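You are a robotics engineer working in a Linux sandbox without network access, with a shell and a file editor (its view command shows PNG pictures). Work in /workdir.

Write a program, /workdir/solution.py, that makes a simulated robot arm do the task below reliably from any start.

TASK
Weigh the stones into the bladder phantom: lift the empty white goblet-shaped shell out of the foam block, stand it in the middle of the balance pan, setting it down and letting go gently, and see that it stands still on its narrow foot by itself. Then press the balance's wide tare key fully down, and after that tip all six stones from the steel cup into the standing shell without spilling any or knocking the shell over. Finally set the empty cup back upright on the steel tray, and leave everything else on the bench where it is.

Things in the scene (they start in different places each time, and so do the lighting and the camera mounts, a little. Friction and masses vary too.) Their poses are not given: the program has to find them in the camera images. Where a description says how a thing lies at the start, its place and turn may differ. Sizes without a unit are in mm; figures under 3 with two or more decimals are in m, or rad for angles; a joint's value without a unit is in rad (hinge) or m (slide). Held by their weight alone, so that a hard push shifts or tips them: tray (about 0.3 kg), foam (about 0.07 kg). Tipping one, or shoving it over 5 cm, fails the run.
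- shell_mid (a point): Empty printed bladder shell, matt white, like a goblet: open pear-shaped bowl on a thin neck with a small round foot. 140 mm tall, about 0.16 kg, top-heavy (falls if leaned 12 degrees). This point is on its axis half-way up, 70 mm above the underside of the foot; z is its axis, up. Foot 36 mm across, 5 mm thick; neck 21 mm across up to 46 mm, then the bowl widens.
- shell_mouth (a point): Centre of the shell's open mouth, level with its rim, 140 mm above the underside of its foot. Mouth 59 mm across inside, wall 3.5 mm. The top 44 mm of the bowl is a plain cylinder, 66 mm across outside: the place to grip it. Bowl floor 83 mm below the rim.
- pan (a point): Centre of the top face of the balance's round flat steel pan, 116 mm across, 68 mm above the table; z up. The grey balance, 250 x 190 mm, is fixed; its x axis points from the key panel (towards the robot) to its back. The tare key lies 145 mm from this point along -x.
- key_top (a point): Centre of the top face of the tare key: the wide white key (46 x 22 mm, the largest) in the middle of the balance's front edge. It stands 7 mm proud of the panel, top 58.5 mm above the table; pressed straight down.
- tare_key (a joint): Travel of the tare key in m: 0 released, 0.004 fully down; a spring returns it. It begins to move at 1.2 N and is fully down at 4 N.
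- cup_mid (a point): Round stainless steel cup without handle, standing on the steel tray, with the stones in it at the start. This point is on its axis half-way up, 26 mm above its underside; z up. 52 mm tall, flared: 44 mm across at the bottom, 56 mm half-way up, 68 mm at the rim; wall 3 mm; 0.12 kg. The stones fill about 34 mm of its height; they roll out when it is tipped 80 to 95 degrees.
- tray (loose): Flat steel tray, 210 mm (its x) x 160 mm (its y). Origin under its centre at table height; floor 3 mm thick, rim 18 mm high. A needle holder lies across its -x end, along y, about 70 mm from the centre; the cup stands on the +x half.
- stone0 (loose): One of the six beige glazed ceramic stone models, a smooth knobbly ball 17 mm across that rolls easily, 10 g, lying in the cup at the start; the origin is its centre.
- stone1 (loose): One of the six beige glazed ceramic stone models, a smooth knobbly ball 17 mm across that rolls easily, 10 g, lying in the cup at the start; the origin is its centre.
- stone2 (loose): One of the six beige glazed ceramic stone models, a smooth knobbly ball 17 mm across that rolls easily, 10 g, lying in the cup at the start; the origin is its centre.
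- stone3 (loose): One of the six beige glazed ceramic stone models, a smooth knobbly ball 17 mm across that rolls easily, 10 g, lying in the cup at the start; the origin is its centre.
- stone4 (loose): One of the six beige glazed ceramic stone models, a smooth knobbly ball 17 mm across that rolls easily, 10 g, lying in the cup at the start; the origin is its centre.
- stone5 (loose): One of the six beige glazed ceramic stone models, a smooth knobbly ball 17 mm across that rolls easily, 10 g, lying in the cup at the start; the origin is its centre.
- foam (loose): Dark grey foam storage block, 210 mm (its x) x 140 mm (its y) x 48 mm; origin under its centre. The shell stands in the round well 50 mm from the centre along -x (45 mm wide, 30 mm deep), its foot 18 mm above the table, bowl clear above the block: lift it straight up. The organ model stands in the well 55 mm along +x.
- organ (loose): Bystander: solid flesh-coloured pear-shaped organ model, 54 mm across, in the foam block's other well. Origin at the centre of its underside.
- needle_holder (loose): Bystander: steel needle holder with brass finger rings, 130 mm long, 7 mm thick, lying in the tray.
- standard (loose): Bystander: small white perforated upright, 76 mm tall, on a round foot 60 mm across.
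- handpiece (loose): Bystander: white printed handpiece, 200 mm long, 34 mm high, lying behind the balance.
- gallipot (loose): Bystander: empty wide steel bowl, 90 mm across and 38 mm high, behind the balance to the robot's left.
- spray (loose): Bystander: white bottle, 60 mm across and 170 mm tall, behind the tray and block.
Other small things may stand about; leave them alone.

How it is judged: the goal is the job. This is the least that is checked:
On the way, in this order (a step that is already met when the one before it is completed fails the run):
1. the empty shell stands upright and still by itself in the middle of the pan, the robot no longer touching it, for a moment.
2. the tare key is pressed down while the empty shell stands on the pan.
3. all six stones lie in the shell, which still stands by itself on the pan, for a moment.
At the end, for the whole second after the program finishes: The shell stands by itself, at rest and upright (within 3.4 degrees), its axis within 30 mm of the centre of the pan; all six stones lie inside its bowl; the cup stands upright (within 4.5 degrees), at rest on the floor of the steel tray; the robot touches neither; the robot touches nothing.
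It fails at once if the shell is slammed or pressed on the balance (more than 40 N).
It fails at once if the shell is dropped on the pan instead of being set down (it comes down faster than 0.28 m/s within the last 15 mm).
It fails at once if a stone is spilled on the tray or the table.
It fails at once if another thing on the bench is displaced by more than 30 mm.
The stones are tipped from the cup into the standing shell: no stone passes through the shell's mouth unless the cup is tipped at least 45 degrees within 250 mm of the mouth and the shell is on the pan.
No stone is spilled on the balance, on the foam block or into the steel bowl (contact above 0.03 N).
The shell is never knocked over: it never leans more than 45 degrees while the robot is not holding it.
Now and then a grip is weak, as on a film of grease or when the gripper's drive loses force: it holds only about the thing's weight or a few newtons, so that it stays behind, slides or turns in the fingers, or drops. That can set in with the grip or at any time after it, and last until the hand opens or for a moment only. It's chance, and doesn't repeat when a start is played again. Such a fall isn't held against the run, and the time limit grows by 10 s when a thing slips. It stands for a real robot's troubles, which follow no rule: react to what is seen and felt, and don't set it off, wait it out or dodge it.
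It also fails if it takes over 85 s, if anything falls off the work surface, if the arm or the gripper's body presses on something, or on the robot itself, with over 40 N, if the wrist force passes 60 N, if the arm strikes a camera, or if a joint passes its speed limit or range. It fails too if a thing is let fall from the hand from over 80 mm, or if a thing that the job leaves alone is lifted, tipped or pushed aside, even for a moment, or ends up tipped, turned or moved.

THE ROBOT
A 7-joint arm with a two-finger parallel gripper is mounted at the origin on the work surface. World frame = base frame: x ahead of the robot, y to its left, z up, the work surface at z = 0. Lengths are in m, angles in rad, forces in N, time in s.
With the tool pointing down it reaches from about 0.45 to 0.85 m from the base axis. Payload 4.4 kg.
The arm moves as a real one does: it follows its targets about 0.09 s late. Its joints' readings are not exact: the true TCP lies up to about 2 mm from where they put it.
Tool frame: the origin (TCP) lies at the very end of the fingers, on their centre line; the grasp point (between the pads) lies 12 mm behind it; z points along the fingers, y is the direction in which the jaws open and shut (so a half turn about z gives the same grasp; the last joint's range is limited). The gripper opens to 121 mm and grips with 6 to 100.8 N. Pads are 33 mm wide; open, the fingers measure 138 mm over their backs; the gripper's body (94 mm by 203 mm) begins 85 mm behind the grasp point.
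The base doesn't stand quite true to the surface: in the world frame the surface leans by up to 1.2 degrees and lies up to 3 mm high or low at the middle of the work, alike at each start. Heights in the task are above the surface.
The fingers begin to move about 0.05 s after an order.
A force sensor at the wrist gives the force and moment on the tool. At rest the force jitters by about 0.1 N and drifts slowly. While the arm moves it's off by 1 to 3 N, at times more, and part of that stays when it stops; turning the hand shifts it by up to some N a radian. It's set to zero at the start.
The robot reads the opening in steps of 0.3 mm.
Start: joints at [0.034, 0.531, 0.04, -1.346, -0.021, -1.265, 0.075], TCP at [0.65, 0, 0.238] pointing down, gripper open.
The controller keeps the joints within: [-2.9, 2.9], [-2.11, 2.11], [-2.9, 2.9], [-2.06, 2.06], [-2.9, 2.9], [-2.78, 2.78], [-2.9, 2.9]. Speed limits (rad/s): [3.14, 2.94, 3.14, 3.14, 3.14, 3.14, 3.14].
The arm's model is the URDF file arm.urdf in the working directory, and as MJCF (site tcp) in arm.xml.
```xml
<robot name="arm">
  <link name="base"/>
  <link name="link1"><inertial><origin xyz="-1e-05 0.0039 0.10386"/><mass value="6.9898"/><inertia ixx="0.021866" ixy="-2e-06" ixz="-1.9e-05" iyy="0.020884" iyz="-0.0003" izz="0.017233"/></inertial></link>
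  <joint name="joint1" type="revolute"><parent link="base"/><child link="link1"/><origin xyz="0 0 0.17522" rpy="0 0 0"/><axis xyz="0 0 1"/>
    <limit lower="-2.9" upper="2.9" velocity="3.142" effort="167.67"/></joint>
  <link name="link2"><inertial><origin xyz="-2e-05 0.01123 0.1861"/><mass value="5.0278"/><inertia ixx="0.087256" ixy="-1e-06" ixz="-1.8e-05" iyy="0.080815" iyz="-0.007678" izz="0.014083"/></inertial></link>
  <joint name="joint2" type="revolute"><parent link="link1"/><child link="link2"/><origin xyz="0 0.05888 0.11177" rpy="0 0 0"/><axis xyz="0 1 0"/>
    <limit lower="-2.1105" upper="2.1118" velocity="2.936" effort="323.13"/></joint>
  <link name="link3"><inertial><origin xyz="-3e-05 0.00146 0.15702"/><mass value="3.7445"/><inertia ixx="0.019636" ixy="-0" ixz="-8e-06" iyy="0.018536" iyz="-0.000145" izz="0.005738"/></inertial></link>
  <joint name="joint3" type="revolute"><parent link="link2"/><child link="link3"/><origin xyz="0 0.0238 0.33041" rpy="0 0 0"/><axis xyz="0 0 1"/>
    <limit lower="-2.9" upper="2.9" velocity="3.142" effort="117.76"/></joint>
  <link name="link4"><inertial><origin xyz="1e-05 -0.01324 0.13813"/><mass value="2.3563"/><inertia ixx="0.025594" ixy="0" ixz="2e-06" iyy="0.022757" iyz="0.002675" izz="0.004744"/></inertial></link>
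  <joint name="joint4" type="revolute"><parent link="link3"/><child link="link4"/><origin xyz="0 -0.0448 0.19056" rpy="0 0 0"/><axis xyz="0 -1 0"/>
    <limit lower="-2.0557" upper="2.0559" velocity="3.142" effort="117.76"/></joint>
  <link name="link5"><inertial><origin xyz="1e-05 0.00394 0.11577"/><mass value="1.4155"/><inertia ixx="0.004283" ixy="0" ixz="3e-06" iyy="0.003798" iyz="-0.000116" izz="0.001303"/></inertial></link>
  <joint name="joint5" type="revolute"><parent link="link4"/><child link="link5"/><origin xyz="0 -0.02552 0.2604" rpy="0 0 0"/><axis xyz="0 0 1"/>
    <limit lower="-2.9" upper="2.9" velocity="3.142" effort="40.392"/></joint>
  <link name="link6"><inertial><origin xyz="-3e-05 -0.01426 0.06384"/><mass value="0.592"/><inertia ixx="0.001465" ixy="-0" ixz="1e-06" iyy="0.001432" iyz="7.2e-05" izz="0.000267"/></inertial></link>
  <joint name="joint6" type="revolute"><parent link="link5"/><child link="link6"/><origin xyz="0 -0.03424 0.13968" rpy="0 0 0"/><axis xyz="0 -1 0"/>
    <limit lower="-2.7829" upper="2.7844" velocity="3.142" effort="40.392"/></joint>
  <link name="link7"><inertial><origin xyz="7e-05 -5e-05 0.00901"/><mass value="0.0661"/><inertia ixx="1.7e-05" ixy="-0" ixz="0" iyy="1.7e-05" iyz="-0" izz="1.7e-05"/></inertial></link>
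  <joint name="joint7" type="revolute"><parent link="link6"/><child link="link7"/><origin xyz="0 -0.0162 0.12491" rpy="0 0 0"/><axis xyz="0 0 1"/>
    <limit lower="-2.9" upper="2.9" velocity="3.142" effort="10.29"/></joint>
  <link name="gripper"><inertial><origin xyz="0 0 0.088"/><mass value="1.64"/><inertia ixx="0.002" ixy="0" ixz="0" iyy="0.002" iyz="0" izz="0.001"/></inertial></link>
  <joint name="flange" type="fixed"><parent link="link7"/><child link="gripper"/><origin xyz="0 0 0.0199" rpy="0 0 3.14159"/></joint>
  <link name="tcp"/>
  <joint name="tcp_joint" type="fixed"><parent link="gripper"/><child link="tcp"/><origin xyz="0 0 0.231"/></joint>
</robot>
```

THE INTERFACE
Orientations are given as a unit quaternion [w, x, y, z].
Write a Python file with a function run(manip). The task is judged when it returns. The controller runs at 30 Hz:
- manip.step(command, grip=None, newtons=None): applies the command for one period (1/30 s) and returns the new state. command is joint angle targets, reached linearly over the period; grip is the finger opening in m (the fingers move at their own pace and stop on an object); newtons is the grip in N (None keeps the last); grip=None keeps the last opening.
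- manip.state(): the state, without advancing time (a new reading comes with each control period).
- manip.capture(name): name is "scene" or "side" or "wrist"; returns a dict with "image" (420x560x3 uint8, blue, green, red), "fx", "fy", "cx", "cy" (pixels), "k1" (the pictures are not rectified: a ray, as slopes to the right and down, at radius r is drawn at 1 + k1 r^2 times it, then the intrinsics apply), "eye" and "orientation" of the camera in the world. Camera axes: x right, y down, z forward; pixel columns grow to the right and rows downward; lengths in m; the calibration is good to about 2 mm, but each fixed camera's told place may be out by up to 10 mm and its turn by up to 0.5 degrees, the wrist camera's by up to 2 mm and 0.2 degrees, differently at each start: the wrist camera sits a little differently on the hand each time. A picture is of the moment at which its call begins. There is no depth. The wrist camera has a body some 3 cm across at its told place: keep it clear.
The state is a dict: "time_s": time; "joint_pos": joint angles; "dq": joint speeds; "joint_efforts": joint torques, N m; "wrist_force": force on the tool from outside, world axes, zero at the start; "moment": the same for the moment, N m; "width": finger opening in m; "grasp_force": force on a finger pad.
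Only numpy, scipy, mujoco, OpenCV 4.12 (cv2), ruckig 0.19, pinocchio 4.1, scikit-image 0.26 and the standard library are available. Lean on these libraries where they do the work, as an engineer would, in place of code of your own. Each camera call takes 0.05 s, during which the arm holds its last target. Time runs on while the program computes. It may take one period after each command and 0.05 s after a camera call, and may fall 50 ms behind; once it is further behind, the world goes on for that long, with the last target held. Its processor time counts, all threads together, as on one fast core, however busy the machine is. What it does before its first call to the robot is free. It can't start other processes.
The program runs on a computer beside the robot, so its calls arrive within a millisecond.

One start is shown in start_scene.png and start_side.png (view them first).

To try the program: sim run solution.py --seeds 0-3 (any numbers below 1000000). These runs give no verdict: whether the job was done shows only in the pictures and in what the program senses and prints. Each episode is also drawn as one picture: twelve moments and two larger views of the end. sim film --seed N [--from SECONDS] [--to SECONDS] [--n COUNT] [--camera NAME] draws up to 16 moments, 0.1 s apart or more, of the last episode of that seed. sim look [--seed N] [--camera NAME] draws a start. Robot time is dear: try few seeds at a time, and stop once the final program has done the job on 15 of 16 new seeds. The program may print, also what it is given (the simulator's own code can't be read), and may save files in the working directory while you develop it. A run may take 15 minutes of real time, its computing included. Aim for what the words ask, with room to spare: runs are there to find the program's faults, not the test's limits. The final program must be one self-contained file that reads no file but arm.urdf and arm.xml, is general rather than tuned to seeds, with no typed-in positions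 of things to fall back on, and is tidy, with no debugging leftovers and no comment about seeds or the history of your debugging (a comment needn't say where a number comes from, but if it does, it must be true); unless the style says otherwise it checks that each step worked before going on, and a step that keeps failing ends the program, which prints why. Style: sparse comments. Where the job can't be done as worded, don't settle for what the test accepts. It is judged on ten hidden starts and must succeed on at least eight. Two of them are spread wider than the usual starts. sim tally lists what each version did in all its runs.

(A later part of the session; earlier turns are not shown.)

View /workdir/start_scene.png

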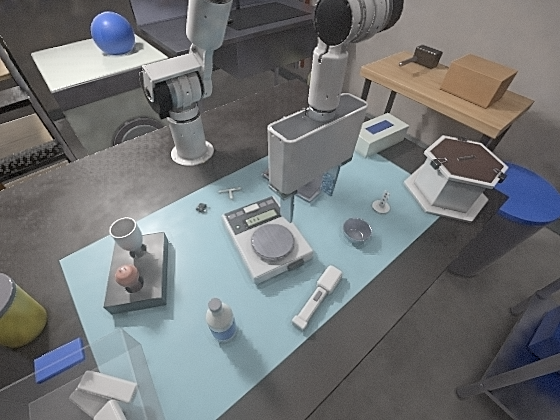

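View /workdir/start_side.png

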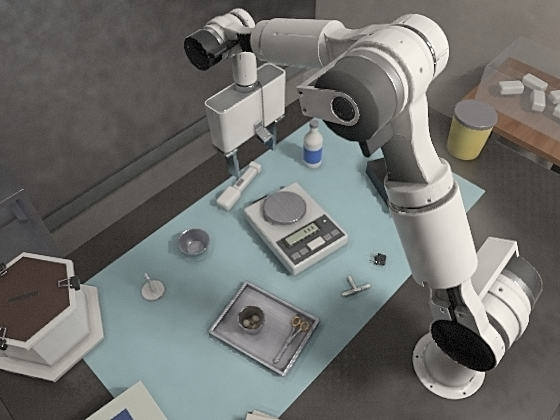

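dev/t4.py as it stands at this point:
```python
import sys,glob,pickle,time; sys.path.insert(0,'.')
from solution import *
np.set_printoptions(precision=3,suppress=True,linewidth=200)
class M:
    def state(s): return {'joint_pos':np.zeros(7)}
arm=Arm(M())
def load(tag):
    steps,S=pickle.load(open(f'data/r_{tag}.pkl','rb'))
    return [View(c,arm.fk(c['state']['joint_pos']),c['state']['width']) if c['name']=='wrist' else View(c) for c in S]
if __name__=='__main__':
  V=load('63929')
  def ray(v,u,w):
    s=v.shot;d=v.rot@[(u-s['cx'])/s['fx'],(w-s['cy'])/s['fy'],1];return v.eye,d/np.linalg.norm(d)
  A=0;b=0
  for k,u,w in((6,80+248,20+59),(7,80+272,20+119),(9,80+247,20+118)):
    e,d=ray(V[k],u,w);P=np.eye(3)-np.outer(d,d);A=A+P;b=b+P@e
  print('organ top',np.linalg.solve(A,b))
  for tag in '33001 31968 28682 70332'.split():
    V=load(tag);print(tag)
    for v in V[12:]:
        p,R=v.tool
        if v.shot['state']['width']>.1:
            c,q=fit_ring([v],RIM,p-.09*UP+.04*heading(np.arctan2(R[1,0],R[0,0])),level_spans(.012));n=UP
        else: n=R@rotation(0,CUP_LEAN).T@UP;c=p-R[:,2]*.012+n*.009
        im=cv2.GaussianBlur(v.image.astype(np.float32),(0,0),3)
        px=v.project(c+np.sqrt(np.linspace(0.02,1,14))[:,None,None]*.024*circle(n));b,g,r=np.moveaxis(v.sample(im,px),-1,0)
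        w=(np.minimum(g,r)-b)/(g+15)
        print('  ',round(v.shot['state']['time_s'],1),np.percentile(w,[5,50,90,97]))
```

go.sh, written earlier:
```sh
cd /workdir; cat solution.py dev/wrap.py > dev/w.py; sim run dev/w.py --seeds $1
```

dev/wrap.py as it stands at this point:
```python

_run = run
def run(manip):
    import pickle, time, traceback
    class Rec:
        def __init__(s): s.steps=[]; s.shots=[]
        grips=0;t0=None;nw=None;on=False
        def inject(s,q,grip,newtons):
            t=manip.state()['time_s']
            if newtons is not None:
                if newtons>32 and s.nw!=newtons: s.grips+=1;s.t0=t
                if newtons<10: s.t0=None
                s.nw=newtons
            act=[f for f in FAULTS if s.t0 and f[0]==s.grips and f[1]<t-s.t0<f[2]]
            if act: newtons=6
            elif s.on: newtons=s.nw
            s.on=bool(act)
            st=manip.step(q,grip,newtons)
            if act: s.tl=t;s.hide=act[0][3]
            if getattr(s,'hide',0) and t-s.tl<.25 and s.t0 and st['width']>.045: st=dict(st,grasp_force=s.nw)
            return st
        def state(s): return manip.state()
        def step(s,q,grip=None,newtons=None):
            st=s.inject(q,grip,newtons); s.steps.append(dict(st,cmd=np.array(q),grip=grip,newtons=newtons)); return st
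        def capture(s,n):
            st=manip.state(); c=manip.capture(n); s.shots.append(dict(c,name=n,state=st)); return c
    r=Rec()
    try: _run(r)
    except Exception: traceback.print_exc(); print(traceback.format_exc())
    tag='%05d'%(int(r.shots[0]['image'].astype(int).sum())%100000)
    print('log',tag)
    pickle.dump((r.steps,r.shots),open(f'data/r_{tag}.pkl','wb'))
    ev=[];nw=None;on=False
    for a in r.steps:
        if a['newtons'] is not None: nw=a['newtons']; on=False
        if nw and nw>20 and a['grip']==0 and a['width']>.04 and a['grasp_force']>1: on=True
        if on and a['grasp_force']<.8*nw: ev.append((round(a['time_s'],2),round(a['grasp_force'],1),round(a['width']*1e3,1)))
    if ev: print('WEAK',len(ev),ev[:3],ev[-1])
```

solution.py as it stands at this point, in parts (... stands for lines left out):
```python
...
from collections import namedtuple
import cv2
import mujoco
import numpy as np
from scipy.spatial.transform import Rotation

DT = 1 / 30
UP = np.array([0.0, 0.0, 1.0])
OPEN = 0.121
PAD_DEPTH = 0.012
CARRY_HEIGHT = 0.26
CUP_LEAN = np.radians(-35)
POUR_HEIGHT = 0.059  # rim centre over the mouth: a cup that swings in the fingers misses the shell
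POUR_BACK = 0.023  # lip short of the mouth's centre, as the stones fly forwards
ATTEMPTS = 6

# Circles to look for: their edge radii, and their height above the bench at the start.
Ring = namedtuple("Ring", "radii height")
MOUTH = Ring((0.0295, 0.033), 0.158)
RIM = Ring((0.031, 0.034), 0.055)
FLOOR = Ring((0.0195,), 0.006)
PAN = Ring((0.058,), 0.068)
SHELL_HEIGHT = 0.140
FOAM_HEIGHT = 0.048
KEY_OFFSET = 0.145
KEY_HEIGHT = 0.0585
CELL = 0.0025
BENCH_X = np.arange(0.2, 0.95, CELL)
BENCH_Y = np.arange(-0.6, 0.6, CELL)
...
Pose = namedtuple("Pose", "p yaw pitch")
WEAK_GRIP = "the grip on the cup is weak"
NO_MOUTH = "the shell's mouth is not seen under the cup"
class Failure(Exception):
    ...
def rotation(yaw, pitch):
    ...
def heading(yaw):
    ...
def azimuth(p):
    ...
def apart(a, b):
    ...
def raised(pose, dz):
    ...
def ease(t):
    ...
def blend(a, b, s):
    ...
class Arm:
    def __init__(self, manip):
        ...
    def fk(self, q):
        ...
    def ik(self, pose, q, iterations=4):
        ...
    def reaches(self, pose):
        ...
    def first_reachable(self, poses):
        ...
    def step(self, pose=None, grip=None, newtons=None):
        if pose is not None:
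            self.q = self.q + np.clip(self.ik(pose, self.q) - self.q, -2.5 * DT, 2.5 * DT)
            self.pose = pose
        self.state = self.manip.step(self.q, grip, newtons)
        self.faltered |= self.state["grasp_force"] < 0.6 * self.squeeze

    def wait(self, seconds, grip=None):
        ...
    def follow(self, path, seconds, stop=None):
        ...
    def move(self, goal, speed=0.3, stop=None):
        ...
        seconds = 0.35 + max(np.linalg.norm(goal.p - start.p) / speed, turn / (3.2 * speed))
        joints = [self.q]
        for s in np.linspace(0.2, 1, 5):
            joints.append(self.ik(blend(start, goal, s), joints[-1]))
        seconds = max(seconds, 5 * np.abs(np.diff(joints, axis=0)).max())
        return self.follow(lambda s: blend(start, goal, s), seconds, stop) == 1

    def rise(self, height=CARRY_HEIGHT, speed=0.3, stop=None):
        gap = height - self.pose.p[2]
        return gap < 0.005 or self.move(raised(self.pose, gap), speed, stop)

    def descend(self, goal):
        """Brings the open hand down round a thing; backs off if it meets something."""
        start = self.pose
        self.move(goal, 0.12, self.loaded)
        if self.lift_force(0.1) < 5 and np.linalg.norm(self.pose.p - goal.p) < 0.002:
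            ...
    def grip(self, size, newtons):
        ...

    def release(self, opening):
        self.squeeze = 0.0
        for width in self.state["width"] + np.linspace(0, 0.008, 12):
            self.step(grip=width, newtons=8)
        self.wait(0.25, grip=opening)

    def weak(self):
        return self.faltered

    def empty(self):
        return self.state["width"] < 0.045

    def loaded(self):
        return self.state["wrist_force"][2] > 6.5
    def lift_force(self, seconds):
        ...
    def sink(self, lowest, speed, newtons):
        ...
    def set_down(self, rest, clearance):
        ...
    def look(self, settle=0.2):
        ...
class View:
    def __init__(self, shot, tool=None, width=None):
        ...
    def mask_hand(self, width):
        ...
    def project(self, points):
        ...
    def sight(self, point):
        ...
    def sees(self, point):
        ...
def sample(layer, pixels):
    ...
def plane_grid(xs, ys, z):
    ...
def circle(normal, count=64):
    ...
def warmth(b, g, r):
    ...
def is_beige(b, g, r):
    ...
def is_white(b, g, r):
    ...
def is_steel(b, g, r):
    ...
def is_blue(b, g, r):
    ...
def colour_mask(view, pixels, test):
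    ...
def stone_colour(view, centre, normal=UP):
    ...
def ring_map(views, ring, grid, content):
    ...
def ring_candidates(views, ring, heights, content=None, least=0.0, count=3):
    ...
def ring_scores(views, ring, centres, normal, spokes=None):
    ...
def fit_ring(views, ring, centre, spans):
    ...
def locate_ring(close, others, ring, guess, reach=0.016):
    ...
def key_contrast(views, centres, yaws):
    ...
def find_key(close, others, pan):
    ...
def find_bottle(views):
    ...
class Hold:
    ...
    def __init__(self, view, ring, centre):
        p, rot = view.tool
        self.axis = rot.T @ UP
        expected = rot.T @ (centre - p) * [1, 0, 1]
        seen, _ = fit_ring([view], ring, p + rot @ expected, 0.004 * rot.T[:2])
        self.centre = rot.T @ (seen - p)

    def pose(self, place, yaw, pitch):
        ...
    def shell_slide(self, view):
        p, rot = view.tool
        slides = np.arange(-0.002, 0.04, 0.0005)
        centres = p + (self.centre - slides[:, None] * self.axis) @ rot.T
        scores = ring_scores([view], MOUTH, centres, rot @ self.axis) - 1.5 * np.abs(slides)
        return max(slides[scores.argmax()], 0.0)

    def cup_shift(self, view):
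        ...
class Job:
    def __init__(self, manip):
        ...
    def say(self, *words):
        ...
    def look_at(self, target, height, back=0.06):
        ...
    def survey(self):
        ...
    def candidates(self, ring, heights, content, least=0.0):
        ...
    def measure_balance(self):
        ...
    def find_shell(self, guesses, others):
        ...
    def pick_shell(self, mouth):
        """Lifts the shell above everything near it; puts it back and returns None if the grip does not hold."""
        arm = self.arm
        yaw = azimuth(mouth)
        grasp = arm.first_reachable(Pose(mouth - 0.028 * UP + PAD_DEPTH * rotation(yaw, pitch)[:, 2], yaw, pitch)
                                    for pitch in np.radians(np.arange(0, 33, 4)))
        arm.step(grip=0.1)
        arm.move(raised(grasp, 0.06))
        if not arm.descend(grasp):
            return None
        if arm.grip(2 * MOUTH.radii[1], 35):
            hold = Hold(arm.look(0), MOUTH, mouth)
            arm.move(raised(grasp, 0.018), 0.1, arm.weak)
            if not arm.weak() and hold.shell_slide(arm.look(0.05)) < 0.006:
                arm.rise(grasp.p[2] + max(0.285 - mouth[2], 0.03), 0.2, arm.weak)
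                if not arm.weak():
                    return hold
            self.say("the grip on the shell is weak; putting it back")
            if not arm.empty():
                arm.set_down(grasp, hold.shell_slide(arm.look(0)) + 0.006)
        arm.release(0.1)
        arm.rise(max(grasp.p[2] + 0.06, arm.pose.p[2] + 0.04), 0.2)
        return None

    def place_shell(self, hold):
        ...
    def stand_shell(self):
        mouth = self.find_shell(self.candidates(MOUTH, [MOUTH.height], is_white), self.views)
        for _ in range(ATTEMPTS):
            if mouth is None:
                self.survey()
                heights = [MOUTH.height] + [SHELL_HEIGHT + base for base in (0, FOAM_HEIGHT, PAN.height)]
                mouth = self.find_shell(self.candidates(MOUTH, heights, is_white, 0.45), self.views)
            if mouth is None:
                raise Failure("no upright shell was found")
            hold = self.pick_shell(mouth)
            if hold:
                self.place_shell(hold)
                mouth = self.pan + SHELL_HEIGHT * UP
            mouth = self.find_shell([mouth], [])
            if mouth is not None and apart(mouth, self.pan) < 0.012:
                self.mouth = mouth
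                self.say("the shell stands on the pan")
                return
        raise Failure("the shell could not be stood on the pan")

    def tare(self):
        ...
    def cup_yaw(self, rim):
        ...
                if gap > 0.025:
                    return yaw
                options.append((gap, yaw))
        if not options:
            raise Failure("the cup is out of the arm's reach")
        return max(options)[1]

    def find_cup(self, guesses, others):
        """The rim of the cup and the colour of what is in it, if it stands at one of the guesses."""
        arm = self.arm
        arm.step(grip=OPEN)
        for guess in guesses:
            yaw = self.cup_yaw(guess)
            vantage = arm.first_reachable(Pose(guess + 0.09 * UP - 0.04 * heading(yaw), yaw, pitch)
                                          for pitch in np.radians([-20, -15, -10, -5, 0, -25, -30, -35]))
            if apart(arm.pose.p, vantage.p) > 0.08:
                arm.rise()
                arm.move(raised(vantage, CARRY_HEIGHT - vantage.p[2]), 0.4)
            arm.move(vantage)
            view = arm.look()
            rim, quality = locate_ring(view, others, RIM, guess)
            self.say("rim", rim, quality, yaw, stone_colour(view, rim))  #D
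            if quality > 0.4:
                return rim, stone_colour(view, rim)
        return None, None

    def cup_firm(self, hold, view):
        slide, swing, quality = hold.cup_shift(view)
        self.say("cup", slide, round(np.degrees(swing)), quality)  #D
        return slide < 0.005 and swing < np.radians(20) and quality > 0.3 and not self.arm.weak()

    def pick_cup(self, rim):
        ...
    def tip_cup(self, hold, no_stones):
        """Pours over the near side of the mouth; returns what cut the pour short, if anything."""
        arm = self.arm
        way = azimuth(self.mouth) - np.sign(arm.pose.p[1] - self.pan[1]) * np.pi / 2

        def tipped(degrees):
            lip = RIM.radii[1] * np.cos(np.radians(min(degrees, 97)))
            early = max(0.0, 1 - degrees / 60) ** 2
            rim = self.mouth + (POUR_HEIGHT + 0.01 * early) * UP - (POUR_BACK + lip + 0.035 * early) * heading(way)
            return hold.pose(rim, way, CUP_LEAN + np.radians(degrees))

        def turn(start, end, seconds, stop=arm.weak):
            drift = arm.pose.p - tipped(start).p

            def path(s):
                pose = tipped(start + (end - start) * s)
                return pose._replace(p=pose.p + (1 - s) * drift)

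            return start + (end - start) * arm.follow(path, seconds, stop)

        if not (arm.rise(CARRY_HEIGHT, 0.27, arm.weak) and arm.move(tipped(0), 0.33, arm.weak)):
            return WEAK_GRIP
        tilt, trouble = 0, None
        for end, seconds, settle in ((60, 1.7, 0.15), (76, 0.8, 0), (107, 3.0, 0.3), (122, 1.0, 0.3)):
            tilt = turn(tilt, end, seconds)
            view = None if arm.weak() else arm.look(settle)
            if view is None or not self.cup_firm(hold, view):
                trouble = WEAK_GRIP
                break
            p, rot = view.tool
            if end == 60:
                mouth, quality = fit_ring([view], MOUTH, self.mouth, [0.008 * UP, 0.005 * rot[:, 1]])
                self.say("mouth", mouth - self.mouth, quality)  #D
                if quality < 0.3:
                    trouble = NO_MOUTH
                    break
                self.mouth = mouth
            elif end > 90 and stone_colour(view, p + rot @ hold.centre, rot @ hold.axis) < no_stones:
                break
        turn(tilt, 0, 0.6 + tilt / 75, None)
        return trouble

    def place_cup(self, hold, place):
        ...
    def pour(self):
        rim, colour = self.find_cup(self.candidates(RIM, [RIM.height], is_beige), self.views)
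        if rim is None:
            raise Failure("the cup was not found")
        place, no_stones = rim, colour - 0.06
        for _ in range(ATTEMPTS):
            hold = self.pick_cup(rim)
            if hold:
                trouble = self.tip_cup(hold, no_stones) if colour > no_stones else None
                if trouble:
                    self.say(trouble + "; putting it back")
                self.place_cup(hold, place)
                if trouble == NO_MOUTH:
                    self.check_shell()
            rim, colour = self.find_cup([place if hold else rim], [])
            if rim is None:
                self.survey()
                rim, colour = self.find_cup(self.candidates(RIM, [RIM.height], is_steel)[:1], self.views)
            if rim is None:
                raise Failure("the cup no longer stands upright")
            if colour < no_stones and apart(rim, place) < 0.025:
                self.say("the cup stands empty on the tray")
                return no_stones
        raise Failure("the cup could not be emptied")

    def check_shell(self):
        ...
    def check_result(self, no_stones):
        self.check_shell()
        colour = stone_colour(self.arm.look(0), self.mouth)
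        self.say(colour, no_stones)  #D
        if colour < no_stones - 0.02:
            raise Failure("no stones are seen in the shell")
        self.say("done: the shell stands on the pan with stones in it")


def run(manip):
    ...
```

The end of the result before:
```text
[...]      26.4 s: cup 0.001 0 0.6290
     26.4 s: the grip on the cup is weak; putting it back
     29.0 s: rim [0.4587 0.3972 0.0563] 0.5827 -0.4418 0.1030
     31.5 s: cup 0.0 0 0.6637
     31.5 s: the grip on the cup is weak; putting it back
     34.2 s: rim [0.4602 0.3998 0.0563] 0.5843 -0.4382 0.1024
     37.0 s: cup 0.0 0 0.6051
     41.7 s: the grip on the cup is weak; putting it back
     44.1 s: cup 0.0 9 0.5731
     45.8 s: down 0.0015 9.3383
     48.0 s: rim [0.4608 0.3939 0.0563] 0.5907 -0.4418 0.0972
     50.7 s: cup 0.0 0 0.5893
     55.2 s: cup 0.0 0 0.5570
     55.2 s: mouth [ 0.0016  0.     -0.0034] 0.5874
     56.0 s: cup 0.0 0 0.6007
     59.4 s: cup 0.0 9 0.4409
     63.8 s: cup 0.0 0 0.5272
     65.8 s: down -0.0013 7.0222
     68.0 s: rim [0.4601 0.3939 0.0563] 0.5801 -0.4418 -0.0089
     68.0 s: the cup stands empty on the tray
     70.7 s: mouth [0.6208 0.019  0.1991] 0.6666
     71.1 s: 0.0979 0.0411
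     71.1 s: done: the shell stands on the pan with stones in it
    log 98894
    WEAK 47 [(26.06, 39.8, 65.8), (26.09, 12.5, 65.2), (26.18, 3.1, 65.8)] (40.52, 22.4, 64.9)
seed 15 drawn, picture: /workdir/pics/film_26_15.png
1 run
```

```bash
cd /workdir; cat > dev/ev.py <<'E'
import glob,pickle,sys,numpy as np,os
n=0
for f in sorted(glob.glob('data/r_*.pkl'),key=os.path.getmtime)[-int(sys.argv[1]):]:
    steps,_=pickle.load(open(f,'rb'));nw=0;t0=None;o=[];cur=None
    for a in steps:
        t=a['time_s']
        if a['newtons'] is not None and a['newtons']!=nw:
            nw=a['newtons']
            if t0 is not None:
                if cur: o.append('[%d N hold %.1f: at %.1f for %.1f, %.1f N, w %.1f..%.1f%s]'%(hw,t-t0,cur[0][0]-t0,cur[-1][0]-cur[0][0],np.median([c[1] for c in cur]),min(c[2] for c in cur),max(c[2] for c in cur),' open' if t-cur[-1][0]<.1 else ''))
                else: o.append('ok')
            t0=None;cur=[]
        if nw>32 and t0 is None and a['grasp_force']>.9*nw: t0=t;hw=nw;n+=1
        if t0 and a['grasp_force']<.8*nw: cur.append((t,a['grasp_force'],a['width']*1e3))
    print(f[7:12],*o)
print(n)
E
python dev/ev.py 30
```

```text
94365 ok [60 N hold 20.5: at 0.4 for 0.2, 18.2 N, w 66.4..67.0]
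63929 ok ok
31968 ok
28682 ok
70332 ok
33001 [60 N hold 15.0: at 0.1 for 0.4, 3.8 N, w 65.2..65.8]
09602 ok ok
92274 ok ok
77851 [35 N hold 1.0: at 0.2 for 0.8, 3.4 N, w 62.8..63.4 open] [35 N hold 1.0: at 0.2 for 0.8, 11.4 N, w 62.8..63.1 open] ok ok
44076 ok [95 N hold 7.4: at 0.1 for 0.4, 15.8 N, w 64.0..64.9] ok ok ok
69403 ok ok
36766 ok ok
95396 ok ok
13602 ok ok
58641 ok ok ok
98894 ok [95 N hold 0.9: at 0.1 for 0.8, 2.9 N, w 65.2..65.8 open] [95 N hold 1.1: at 0.2 for 0.9, 20.9 N, w 64.3..64.9 open] [95 N hold 9.6: at 4.3 for 0.0, 46.8 N, w 64.3..64.9] ok
37
```

```bash
cd /workdir; python - <<'E'
import pickle,numpy as np
np.set_printoptions(precision=1,suppress=True)
steps,S=pickle.load(open('data/r_98894.pkl','rb'))
for s in steps:
    if 40.35<s['time_s']<40.75: print(round(s['time_s'],2),round(s['width']*1e3,1),round(s['grasp_force'],1),s['wrist_force'])
E
```

```text
40.36 64.0 95.0 [ 0.5 -0.3 -1.6]
40.39 64.0 95.0 [ 0.2 -0.1 -1.6]
40.42 64.0 95.0 [-0.  -0.  -1.1]
40.46 64.0 95.0 [ 0.   0.5 -1.2]
40.49 64.3 71.2 [ 0.1  0.5 -1.4]
40.52 64.9 22.4 [-0.5  0.2 -0.8]
40.56 64.0 95.1 [-0.5 -0.5 -0.6]
40.59 64.0 95.0 [ 0. -1. -1.]
40.62 64.0 95.0 [ 0.2 -2.  -1.9]
40.66 64.0 95.0 [-0.1 -3.1 -1.3]
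40.69 64.0 95.0 [ 0.3 -3.2 -1.6]
40.73 64.0 95.0 [ 0.1 -3.  -1.6]
```

```bash
cd /workdir; python - <<'E'
s=open('solution.py').read()
def rep(a,b):
    global s
    assert s.count(a)==1,(a,s.count(a)); s=s.replace(a,b)
def between(a,b,new):
    global s
    i=s.index(a);j=s.index(b,i);s=s[:i]+new+s[j:]
rep('''        self.faltered |= self.state["grasp_force"] < 0.6 * self.squeeze
''','''        self.faltered |= self.slack()
''')
rep('''    def weak(self):
        return self.faltered
''','''    def slack(self):
        return self.state["grasp_force"] < 0.6 * self.squeeze

    def weak(self):
        """Whether the grip has weakened since it was last checked."""
        return self.faltered

    def check_grip(self):
        self.faltered = self.slack()
        return not self.faltered
''')
rep('''    def rise(self, height=CARRY_HEIGHT, speed=0.3, stop=None):
        gap = height - self.pose.p[2]
        return gap < 0.005 or self.move(raised(self.pose, gap), speed, stop)
''','''    def rise(self, height=CARRY_HEIGHT, speed=0.3):
        if height > self.pose.p[2] + 0.005:
            self.move(raised(self.pose, height - self.pose.p[2]), speed)

    def carry(self, goal, speed, firm):
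        """Moves with a thing in hand; if the grip weakens, stops and goes on only if firm(view) holds."""
        while not self.move(goal, speed, self.weak):
            if not firm(self.look(0)):
                return False
        return True
''')
between('''            arm.move(raised(grasp, 0.018), 0.1, arm.weak)''','''            self.say("the grip on the shell''','''
            def firm(view):
                return arm.check_grip() and hold.shell_slide(view) < 0.007

            if (arm.carry(raised(grasp, 0.018), 0.1, firm) and firm(arm.look(0.05))
                    and arm.carry(raised(grasp, max(0.285 - mouth[2], 0.03)), 0.2, firm)):
                return hold
''')
rep("and quality > 0.3 and not self.arm.weak()","and quality > 0.3 and self.arm.check_grip()")
between('''        if not (arm.rise(CARRY_HEIGHT, 0.27''','''            p, rot = view.tool
            if end == 60''','''        def firm(view):
            return self.cup_firm(hold, view)

        def advance(tilt, end, rate):
            while True:
                tilt = turn(tilt, end, 0.3 + (end - tilt) / rate, arm.weak)
                arrived = end - tilt < 0.01
                view = arm.look(0.2 if arrived and not arm.weak() else 0)
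                if not firm(view):
                    return tilt, None
                if arrived:
                    return tilt, view

        clear = raised(arm.pose, CARRY_HEIGHT - arm.pose.p[2])
        if not (arm.carry(clear, 0.27, firm) and arm.carry(tipped(0), 0.33, firm)):
            return WEAK_GRIP
        tilt, trouble = 0, None
        for end, rate in ((60, 43), (76, 30), (107, 11.5), (122, 20)):
            tilt, view = advance(tilt, end, rate)
            if view is None:
                trouble = WEAK_GRIP
                break
''')
rep("def turn(start, end, seconds, stop=arm.weak)","def turn(start, end, seconds, stop=None)")
rep("0.6 + tilt / 75, None)","0.6 + tilt / 75)")
open('solution.py','w').write(s)
E
sed -i 's/f\[0\]==s.grips and/f[0]==s.nw and not getattr(s,"used",{}).get(f,s.grips)!=s.grips and/; s/            if act: newtons=6/            if act: newtons=6;s.used={**getattr(s,"used",{}),act[0]:s.grips}/' dev/wrap.py
sh dev/go.sh 15 "[(95,8.4,99,0)]" | cut -c1-130
```

```text
seed 15: ran (47.29 s, 0.17 s of it while the program computed)
  peaks (): {'wrist_N': 15.14, 'joint_speed': 0.59}
  printed:
      4.0 s: pan [0.6209 0.0209 0.0635] 0.7447 key [0.4797 0.0553 0.054 ] -0.2443 96.2339
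      5.5 s: mouth [ 0.4532 -0.3075  0.1521] 0.8082
     13.9 s: felt -0.0009 0.0 9.5787
     16.4 s: mouth [0.6211 0.0187 0.2026] 0.6761
     16.7 s: the shell stands on the pan
     20.5 s: key 0.0026 14.8715 0.0039
     21.6 s: the tare key went fully down
     23.9 s: rim [0.4584 0.394  0.0563] 0.5745 -0.4361 0.1011
     26.7 s: cup 0.001 3 0.6106
     31.2 s: cup 0.0 0 0.5734
     31.2 s: mouth [ 0.0015  0.     -0.0034] 0.5827
     32.3 s: cup 0.0 0 0.5821
     34.1 s: cup 0.012 3 0.2015
     36.0 s: the grip on the cup is weak; putting it back
     38.4 s: cup 0.0 12 0.4310
     40.7 s: down -0.0010 6.7181
     42.8 s: rim [0.4594 0.3947 0.0563] 0.5614 -0.4418 -0.0080
     42.8 s: the cup stands empty on the tray
     45.6 s: mouth [0.6206 0.0151 0.1992] 0.6654
     45.9 s: 0.0911 0.0411
     45.9 s: done: the shell stands on the pan with stones in it
    log 98894
    WEAK 200 [(33.96, 5.8, 67.3), (33.99, 6.0, 67.6), (34.02, 6.0, 67.6)] (40.69, 6.0, 67.6)
seed 15 drawn, picture: /workdir/pics/film_27_15.png
1 run
```

```bash
cd /workdir; python - <<'E'
s=open('solution.py').read()
s=s.replace("POUR_HEIGHT = 0.059","POUR_HEIGHT = 0.060")
a="                self.mouth = mouth\n            elif"
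assert a in s
s=s.replace(a,"                self.mouth = mouth - 0.5 * (mouth[2] - self.mouth[2]) * UP\n            elif")
open('solution.py','w').write(s)
E
sh dev/go.sh 100-107 > dev/o.txt; grep -v -e drawn -e printed -e "stands on the pan$" -e "fully down" dev/o.txt | cut -c1-110 | sed 's/^ *//' ; python dev/ev.py 8
cat > dev/ends.py <<'E'
import glob,pickle,sys,numpy as np,os,cv2
I=[]
for f in sorted(glob.glob('data/r_*.pkl'),key=os.path.getmtime)[-int(sys.argv[1]):]:
    _,S=pickle.load(open(f,'rb'));im=S[-1]['image'][:280].copy()
    z=cv2.resize(im[100:200,205:305],None,fx=2.8,fy=2.8,interpolation=cv2.INTER_CUBIC)
    cv2.putText(im,f[7:12],(3,15),0,.5,(0,0,255),1);I.append(np.hstack([im,(255*(z/255)**.7).astype(np.uint8)]))
cv2.imwrite('m.png',np.vstack([np.hstack(I[i:i+2]) for i in range(0,len(I),2)]))
E
python dev/ends.py 8
```

View /workdir/m.png

```text
seed 100: ran (54.63 s, 0.17 s of it while the program computed)
peaks (): {'wrist_N': 15.97, 'joint_speed': 0.59}
3.9 s: pan [ 0.6296 -0.0014  0.0615] 0.6567 key [0.4861 0.0317 0.052 ] -0.2268 93.6721
5.4 s: mouth [ 0.47   -0.2804  0.1533] 0.7886
8.2 s: the grip on the shell is weak; putting it back
11.9 s: mouth [ 0.4701 -0.2807  0.1533] 0.7841
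19.8 s: felt 0.0020 0.0 11.4979
22.3 s: mouth [ 0.6292 -0.0019  0.2035] 0.6283
26.5 s: key 0.0014 15.7259 0.0039
30.0 s: rim [0.4917 0.3533 0.0497] 0.5109 -0.5297 0.1157
32.8 s: cup 0.0 -3 0.6069
37.2 s: cup 0.0 0 0.6218
37.2 s: mouth [0.     0.     0.0011] 0.6206
38.3 s: cup 0.0 0 0.4790
41.6 s: cup 0.0 6 0.5144
46.0 s: cup 0.001 6 0.5932
47.9 s: down -0.0003 7.8410
50.1 s: rim [0.4923 0.3541 0.0497] 0.4850 -0.5288 -0.0008
50.1 s: the cup stands empty on the tray
52.9 s: mouth [ 0.6294 -0.0014  0.204 ] 0.6366
53.2 s: 0.0919 0.0557
53.2 s: done: the shell stands on the pan with stones in it
log 19437
WEAK 39 [(7.97, 26.2, 62.8), (8.05, 8.6, 63.1), (8.08, 8.4, 63.1)] (9.38, 8.3, 63.1)
seed 101: ran (49.48 s, 0.19 s of it while the program computed)
peaks (): {'wrist_N': 15.83, 'joint_speed': 0.57}
3.9 s: pan [ 0.6355 -0.0138  0.0625] 0.6967 key [ 0.4897 -0.02    0.053 ] 0.0349 107.8147
5.7 s: mouth [0.3791 0.3722 0.1575] 0.7695
14.4 s: felt -0.0023 0.0025 6.7564
16.9 s: mouth [ 0.6365 -0.0133  0.2001] 0.5897
20.8 s: key 0.0042 15.6710 0.0037
24.6 s: rim [ 0.4358 -0.3279  0.0474] 0.5534 0.4018 0.1382
27.4 s: cup 0.0 0 0.5712
31.9 s: cup 0.0 0 0.6345
31.9 s: mouth [ 0.0011 -0.      0.0039] 0.6636
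33.0 s: cup 0.0 0 0.6030
36.2 s: cup 0.0 9 0.5367
40.8 s: cup 0.001 6 0.5797
42.8 s: down -0.0011 12.2787
45.0 s: rim [ 0.4368 -0.3287  0.0474] 0.4554 0.4021 -0.0069
45.0 s: the cup stands empty on the tray
47.8 s: mouth [ 0.6366 -0.0134  0.202 ] 0.5941
48.1 s: 0.1510 0.0782
48.1 s: done: the shell stands on the pan with stones in it
log 77602
seed 102: ran (49.18 s, 0.2 s of it while the program computed)
peaks (): {'wrist_N': 13.57, 'joint_speed': 0.57}
4.0 s: pan [0.5964 0.0012 0.0605] 0.6818 key [0.4496 0.0176 0.051 ] -0.1047 108.3969
5.7 s: mouth [0.3942 0.3674 0.1544] 0.7584
14.1 s: felt -0.0005 0.0 8.3156
16.6 s: mouth [0.5977 0.0009 0.1999] 0.7285
20.4 s: key 0.0058 13.4533 0.0037
24.1 s: rim [ 0.6071 -0.3652  0.0464] 0.6299 0.1871 0.1291
26.9 s: cup 0.002 6 0.5623
31.7 s: cup 0.0 3 0.5394
31.7 s: mouth [-0.0014 -0.      0.0001] 0.6570
32.8 s: cup 0.0 -3 0.5241
36.0 s: cup 0.0 3 0.4776
40.8 s: cup 0.0 0 0.5472
42.8 s: down -0.0006 5.3597
45.0 s: rim [ 0.6076 -0.3649  0.0464] 0.5992 0.1914 -0.0202
45.0 s: the cup stands empty on the tray
47.5 s: mouth [0.5974 0.0008 0.2   ] 0.7356
47.8 s: 0.1294 0.0691
47.8 s: done: the shell stands on the pan with stones in it
log 42578
seed 103: ran (49.6 s, 0.18 s of it while the program computed)
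peaks (): {'wrist_N': 14.4, 'joint_speed': 0.57}
3.9 s: pan [ 0.5995 -0.02    0.0625] 0.6500 key [ 0.4568 -0.0465  0.053 ] 0.1745 92.1281
5.6 s: mouth [ 0.5429 -0.4097  0.1525] 0.8109
13.8 s: felt 0.0016 0.0 10.3103
16.3 s: mouth [ 0.5992 -0.0192  0.2041] 0.6643
20.5 s: key 0.0010 14.0996 0.0037
24.4 s: rim [0.5716 0.3696 0.0532] 0.5817 -0.2659 0.1197
27.3 s: cup 0.0 0 0.4701
32.0 s: cup 0.0 0 0.5358
32.0 s: mouth [-0.0018  0.0001  0.0025] 0.5534
33.1 s: cup 0.0 0 0.5078
36.3 s: cup 0.0 9 0.5603
41.0 s: cup 0.001 9 0.4437
43.1 s: down -0.0014 4.7620
45.4 s: rim [0.5728 0.3693 0.0532] 0.5790 -0.2637 0.0124
45.4 s: the cup stands empty on the tray
47.9 s: mouth [ 0.5994 -0.0194  0.2054] 0.6494
48.2 s: 0.0994 0.0597
48.2 s: done: the shell stands on the pan with stones in it
log 72030
seed 104: ran (48.59 s, 0.21 s of it while the program computed)
peaks (): {'wrist_N': 14.54, 'joint_speed': 0.6}
4.0 s: pan [0.6295 0.0086 0.061 ] 0.6166 key [0.4858 0.0368 0.0515] -0.1919 105.6224
5.5 s: mouth [ 0.5388 -0.2998  0.1545] 0.7834
13.2 s: felt 0.0038 0.0005 10.8472
15.7 s: mouth [0.6288 0.0075 0.2048] 0.6179
19.9 s: key -0.0001 14.1759 0.0035
23.8 s: rim [0.4248 0.3255 0.0496] 0.5512 -0.8160 0.1063
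26.6 s: cup 0.0 -3 0.4582
31.0 s: cup 0.0 -6 0.6130
31.0 s: mouth [ 0.      0.     -0.0019] 0.5940
32.1 s: cup 0.0 -3 0.4743
35.3 s: cup 0.001 6 0.5044
39.7 s: cup 0.0 -3 0.4485
41.6 s: down 9.9999e-05 9.8826
43.7 s: rim [0.4246 0.3261 0.0496] 0.5601 -0.8123 -0.0072
43.7 s: the cup stands empty on the tray
46.9 s: mouth [0.6285 0.008  0.2039] 0.6241
47.2 s: 0.0923 0.0463
47.2 s: done: the shell stands on the pan with stones in it
log 63323
seed 105: ran (49.15 s, 0.2 s of it while the program computed)
peaks (): {'wrist_N': 15.01, 'joint_speed': 0.56}
4.0 s: pan [0.6205 0.0463 0.0625] 0.7311 key [0.4756 0.0473 0.053 ] 0.0 98.6751
5.7 s: mouth [0.3558 0.3394 0.1574] 0.8085
13.9 s: felt 0.0005 0.0 8.4600
16.4 s: mouth [0.6215 0.0481 0.203 ] 0.6638
20.5 s: key 0.0018 14.5902 0.0035
24.1 s: rim [ 0.5772 -0.2201  0.0503] 0.5961 0.3676 0.1427
27.1 s: cup 0.001 3 0.5976
31.8 s: cup 0.0 0 0.6546
31.8 s: mouth [ 0.0004  0.     -0.0047] 0.5582
32.9 s: cup 0.001 0 0.5905
36.1 s: cup 0.001 9 0.6249
40.8 s: cup 0.001 6 0.6966
42.7 s: down -0.0003 5.7462
45.1 s: rim [ 0.5781 -0.2195  0.0503] 0.5873 0.3686 -0.0086
45.1 s: the cup stands empty on the tray
47.4 s: mouth [0.6214 0.0482 0.2007] 0.6717
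47.8 s: 0.1363 0.0827
47.8 s: done: the shell stands on the pan with stones in it
log 41196
seed 106: ran (49.52 s, 0.2 s of it while the program computed)
peaks (): {'wrist_N': 16.65, 'joint_speed': 0.6}
3.9 s: pan [ 0.6389 -0.0486  0.061 ] 0.6949 key [ 0.4925 -0.0445  0.0515] -0.0349 84.5227
5.5 s: mouth [ 0.419  -0.3901  0.1521] 0.7893
13.8 s: felt 0.0012 0.0005 9.5359
16.3 s: mouth [ 0.6384 -0.0494  0.2023] 0.5767
20.4 s: key 0.0014 16.3704 0.0035
24.9 s: rim [0.4553 0.24   0.0519] 0.5007 -1.0833 0.0684
27.6 s: cup 0.0 0 0.5978
31.9 s: cup 0.0 0 0.5083
31.9 s: mouth [-0.0015  0.0001 -0.0003] 0.6503
33.0 s: cup 0.0 0 0.4260
36.2 s: cup 0.0 6 0.5137
40.5 s: cup 0.0 -3 0.6151
42.4 s: down -0.0010 8.6653
44.6 s: rim [0.4566 0.2399 0.0519] 0.4861 -1.0856 -0.0261
44.6 s: the cup stands empty on the tray
47.8 s: mouth [ 0.6385 -0.0494  0.2021] 0.6020
48.1 s: 0.0946 0.0084
48.1 s: done: the shell stands on the pan with stones in it
log 69197
seed 107: ran (49.16 s, 0.14 s of it while the program computed)
peaks (): {'wrist_N': 14.42, 'joint_speed': 0.56}
4.0 s: pan [0.6206 0.0017 0.061 ] 0.7121 key [ 0.475  -0.0137  0.0515] 0.1047 117.2224
5.6 s: mouth [0.5112 0.3775 0.1554] 0.7958
13.9 s: felt -0.0001 0.0005 8.1543
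16.4 s: mouth [0.6215 0.002  0.2008] 0.6764
20.3 s: key 0.0038 14.2350 0.0035
23.6 s: rim [ 0.5177 -0.3712  0.0466] 0.6137 0.1123 0.1316
26.6 s: cup 0.0 0 0.5548
31.5 s: cup 0.0 0 0.6829
31.5 s: mouth [-0.0003 -0.     -0.0002] 0.6252
32.6 s: cup 0.0 0 0.6292
35.8 s: cup 0.0 9 0.5671
40.7 s: cup 0.0 -3 0.5061
42.6 s: down -0.0013 10.4505
45.0 s: rim [ 0.5191 -0.3714  0.0466] 0.6052 0.1109 -0.0434
45.0 s: the cup stands empty on the tray
47.4 s: mouth [0.6214 0.0022 0.2007] 0.6944
47.8 s: 0.1359 0.0716
47.8 s: done: the shell stands on the pan with stones in it
log 88194
8 run
72030 ok ok
42578 ok ok
77602 ok ok
19437 [35 N hold 1.7: at 0.2 for 1.4, 8.3 N, w 62.8..63.1 open] ok ok
41196 ok ok
63323 ok ok
69197 ok ok
88194 ok ok
17
```

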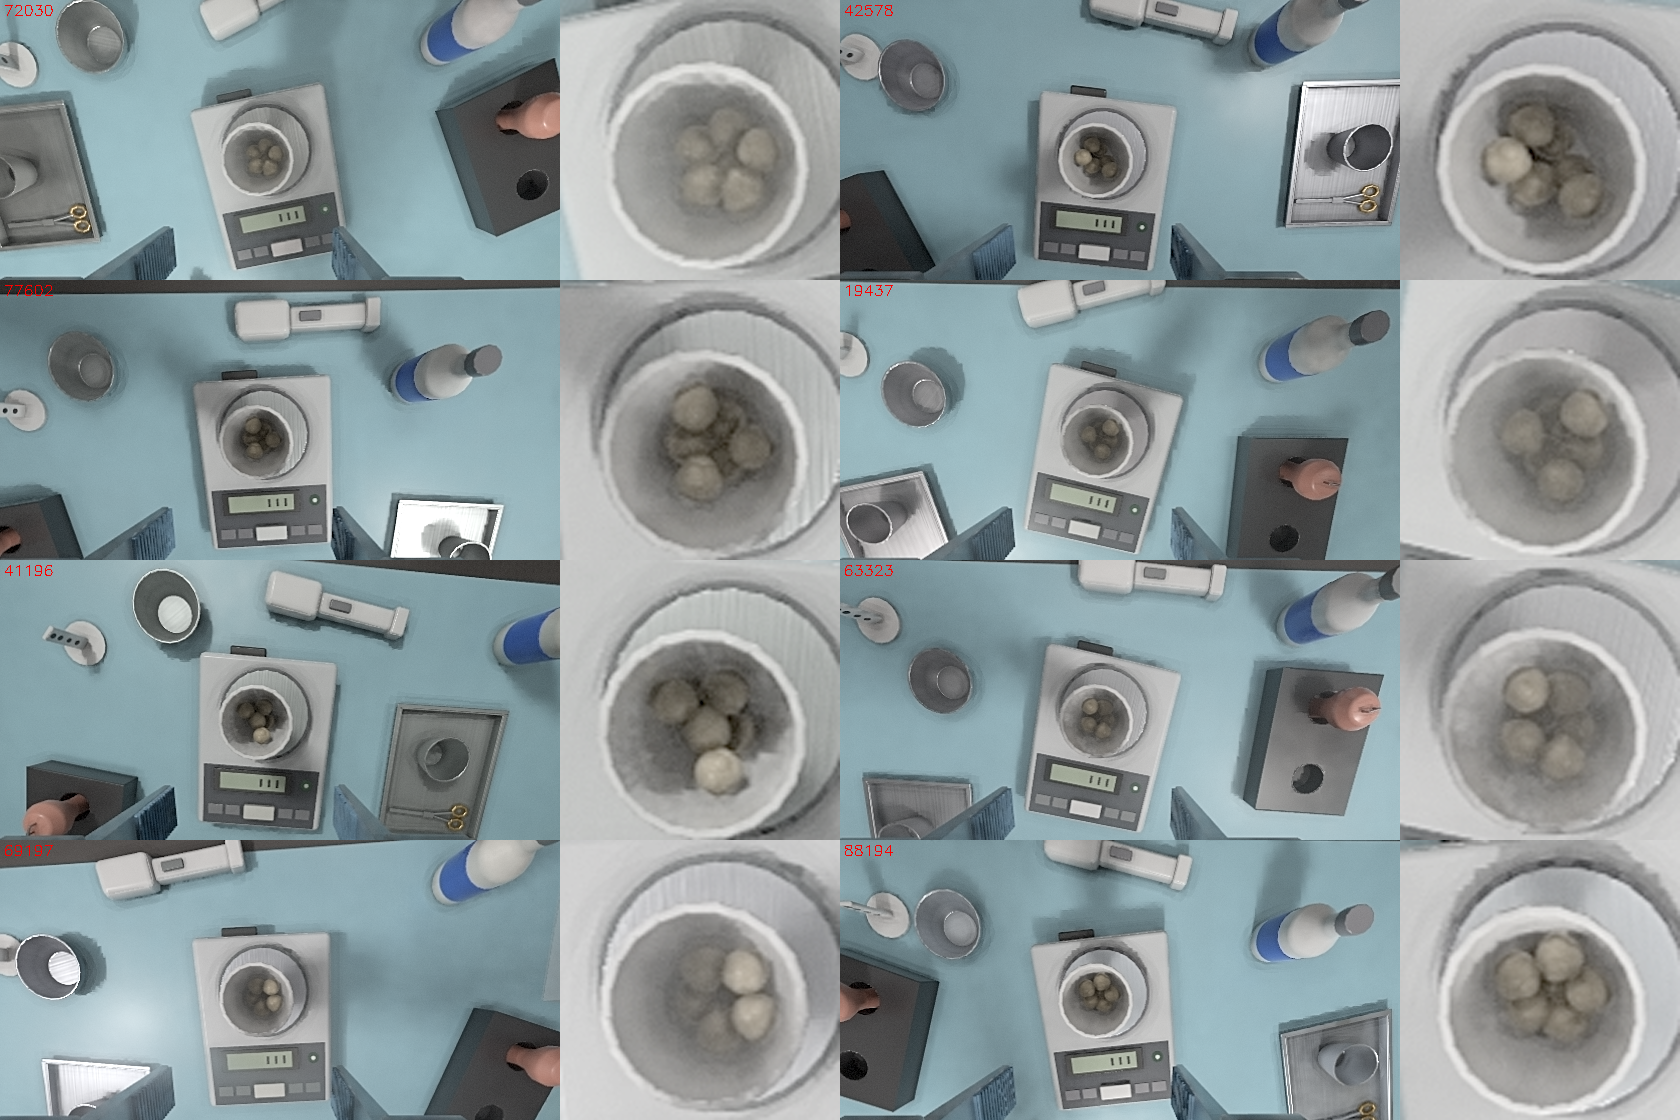

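```bash
cd /workdir; python - <<'E'
s=open('solution.py').read()
def rep(a,b):
    global s
    assert s.count(a)==1,(a,s.count(a)); s=s.replace(a,b)
rep("def find_cup(self, guesses, others):","def find_cup(self, guesses, others, full=False):")
rep('''            self.say("rim", rim, quality, yaw, stone_colour(view, rim))  #D
            if quality > 0.4:
                return rim, stone_colour(view, rim)
''','''            colour = stone_colour(view, rim)
            self.say("rim", rim, quality, yaw, colour)  #D
            if quality > 0.36 and (colour > 0.03 or not full):
                return rim, colour
''')
rep("is_beige), self.views)","is_beige), self.views, full=True)")
rep("place, no_stones = rim, colour - 0.06","place, no_stones, pours = rim, colour / 2, 0")
rep('''                    self.say(trouble + "; putting it back")
''','''                    self.say(trouble + "; putting it back")
                else:
                    pours += 1
''')
rep('''                return no_stones
''','''                return no_stones
            if pours == 2:
                break
''')
rep("if colour < no_stones - 0.02:","if colour < 0.7 * no_stones:")
open('solution.py','w').write(s)
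E
cat > dev/t6.py <<'E'
import sys; sys.path.insert(0,'dev')
from t4 import *
for f in sorted(glob.glob('data/r_*.pkl')):
    V=load(f[7:12]);V=V[1:5] if V[2].tool is None and V[4].tool and V[1].tool and False else V
    if V[0].shot['state']['time_s']<.1: V=V[1:5]
    else: V=V[:4]
    o=[]
    for ring,c,dz in((PAN,None,0),(MOUTH,is_white,-.006),(RIM,is_beige,-.006)):
        g=plane_grid(BENCH_X,BENCH_Y,ring.height+dz);s=ring_map(V,ring,g,c);r=[]
        for _ in range(2):
            _,b,_,(x,y)=cv2.minMaxLoc(s);r.append(round(b,2));cv2.circle(s,(x,y),20,0,-1)
        o.append(r)
    print(f[7:12],o,find_bottle(V))
E
python dev/t6.py
```

```text
09602 [[0.69, 0.28], [0.64, 0.3], [0.43, 0.16]] [ 0.7   -0.28   0.055]
13602 [[0.7, 0.31], [0.59, 0.29], [0.53, 0.22]] [ 0.73  -0.27   0.055]
19437 [[0.72, 0.26], [0.51, 0.26], [0.47, 0.16]] [ 0.73  -0.255  0.055]
28682 [[0.68, 0.26], [0.64, 0.36], [0.39, 0.15]] [ 0.735 -0.31   0.055]
31968 [[0.67, 0.28], [0.68, 0.28], [0.46, 0.18]] [ 0.705 -0.23   0.055]
33001 [[0.65, 0.27], [0.68, 0.28], [0.44, 0.18]] [ 0.765 -0.27   0.055]
36766 [[0.69, 0.3], [0.67, 0.28], [0.53, 0.17]] [ 0.72  -0.315  0.055]
41196 [[0.7, 0.34], [0.6, 0.28], [0.54, 0.18]] [ 0.74  -0.31   0.055]
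42578 [[0.7, 0.35], [0.48, 0.3], [0.58, 0.23]] None
44076 [[0.68, 0.28], [0.69, 0.34], [0.42, 0.17]] [ 0.71  -0.22   0.055]
58641 [[0.71, 0.29], [0.67, 0.32], [0.47, 0.19]] [ 0.73  -0.295  0.055]
63323 [[0.69, 0.27], [0.7, 0.26], [0.48, 0.19]] [ 0.745 -0.27   0.055]
63929 [[0.71, 0.29], [0.66, 0.3], [0.41, 0.17]] [ 0.74  -0.27   0.055]
69197 [[0.71, 0.3], [0.63, 0.26], [0.42, 0.18]] [ 0.77  -0.33   0.055]
69403 [[0.68, 0.28], [0.67, 0.3], [0.31, 0.2]] [ 0.7   -0.22   0.055]
70332 [[0.68, 0.35], [0.67, 0.28], [0.52, 0.2]] [ 0.715 -0.26   0.055]
72030 [[0.66, 0.27], [0.66, 0.31], [0.46, 0.18]] [ 0.74  -0.275  0.055]
77602 [[0.71, 0.28], [0.68, 0.26], [0.59, 0.24]] [ 0.71  -0.235  0.055]
77851 [[0.68, 0.28], [0.54, 0.28], [0.42, 0.17]] [ 0.745 -0.29   0.055]
88194 [[0.67, 0.29], [0.65, 0.25], [0.48, 0.15]] [ 0.7   -0.24   0.055]
92274 [[0.64, 0.26], [0.61, 0.29], [0.52, 0.17]] [ 0.66  -0.28   0.055]
94365 [[0.7, 0.29], [0.72, 0.31], [0.4, 0.15]] [ 0.68  -0.31   0.055]
95396 [[0.68, 0.31], [0.58, 0.33], [0.59, 0.23]] [ 0.735 -0.31   0.055]
98894 [[0.72, 0.27], [0.67, 0.26], [0.38, 0.15]] [ 0.715 -0.29   0.055]
```

```bash
cd /workdir; python - <<'E'
import sys; sys.path.insert(0,'dev')
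from t4 import *
import solution
V=load('42578')[:4]
cv2.imwrite('m.png',np.vstack([np.hstack([v.image for v in V[:2]]),np.hstack([v.image for v in V[2:]])]))
for f in sorted(glob.glob('data/r_*.pkl')):
    V=load(f[7:12]);V=V[1:5] if V[0].shot['state']['time_s']<.1 else V[:4]
    grid = plane_grid(BENCH_X[::2], BENCH_Y[::2], 0.055);o=[]
    for test in (is_blue,lambda b,g,r:(b>1.25*g)&(b>1.45*r)&(b>35)):
      votes=0
      for view in V:
        towards = (view.eye - grid) * [1, 1, 0]
        label = grid + 0.03 * towards / (np.linalg.norm(towards, axis=-1, keepdims=True) + 1e-6)
        votes = votes + cv2.GaussianBlur(colour_mask(view, view.project(label), test), (0, 0), 3)
      votes *= (grid[..., 0] > 0.55) & (np.abs(grid[..., 1]) < 0.48)
      _,b,_,(x,y)=cv2.minMaxLoc(votes);cv2.circle(votes,(x,y),14,0,-1);o+=[round(b,2),round(float(votes.max()),2),grid[y,x,:2]]
    print(f[7:12],*o)
E
```

View /workdir/m.png

```text
09602 1.64 0.03 [ 0.7  -0.28] 1.97 0.04 [ 0.7  -0.28]
13602 1.65 0.01 [ 0.73 -0.27] 1.9 0.01 [ 0.73 -0.27]
19437 1.82 0.01 [ 0.73  -0.255] 2.02 0.02 [ 0.735 -0.255]
28682 1.65 0.01 [ 0.735 -0.31 ] 1.9 0.01 [ 0.735 -0.31 ]
31968 1.55 0.01 [ 0.705 -0.23 ] 1.76 0.02 [ 0.705 -0.23 ]
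33001 1.21 0.03 [ 0.765 -0.27 ] 1.3 0.07 [ 0.76  -0.275]
36766 1.98 0.01 [ 0.72  -0.315] 2.11 0.03 [ 0.72  -0.315]
41196 1.74 0.01 [ 0.74 -0.31] 1.9 0.01 [ 0.74 -0.31]
42578 0.96 0.0 [ 0.745 -0.235] 1.79 0.01 [ 0.745 -0.235]
44076 1.08 0.01 [ 0.71 -0.22] 1.46 0.01 [ 0.715 -0.22 ]
58641 1.65 0.01 [ 0.73  -0.295] 1.92 0.02 [ 0.725 -0.3  ]
63323 1.42 0.01 [ 0.745 -0.27 ] 1.62 0.01 [ 0.75 -0.27]
63929 1.57 0.02 [ 0.74 -0.27] 1.7 0.03 [ 0.745 -0.27 ]
69197 1.15 0.02 [ 0.77 -0.33] 1.17 0.04 [ 0.77 -0.33]
69403 1.21 0.01 [ 0.7  -0.22] 1.46 0.01 [ 0.7  -0.22]
70332 1.75 0.01 [ 0.715 -0.26 ] 1.97 0.01 [ 0.715 -0.26 ]
72030 1.64 0.03 [ 0.74  -0.275] 1.8 0.04 [ 0.74  -0.275]
77602 1.83 0.02 [ 0.71  -0.235] 1.92 0.02 [ 0.71  -0.235]
77851 1.73 0.02 [ 0.745 -0.29 ] 1.82 0.02 [ 0.745 -0.29 ]
88194 1.72 0.02 [ 0.7  -0.24] 1.84 0.02 [ 0.7  -0.24]
92274 1.42 0.04 [ 0.66 -0.28] 1.63 0.05 [ 0.66 -0.28]
94365 2.03 0.01 [ 0.68 -0.31] 2.22 0.01 [ 0.68 -0.31]
95396 1.87 0.01 [ 0.735 -0.31 ] 1.93 0.02 [ 0.735 -0.31 ]
98894 2.01 0.01 [ 0.715 -0.29 ] 2.14 0.03 [ 0.72 -0.29]
```

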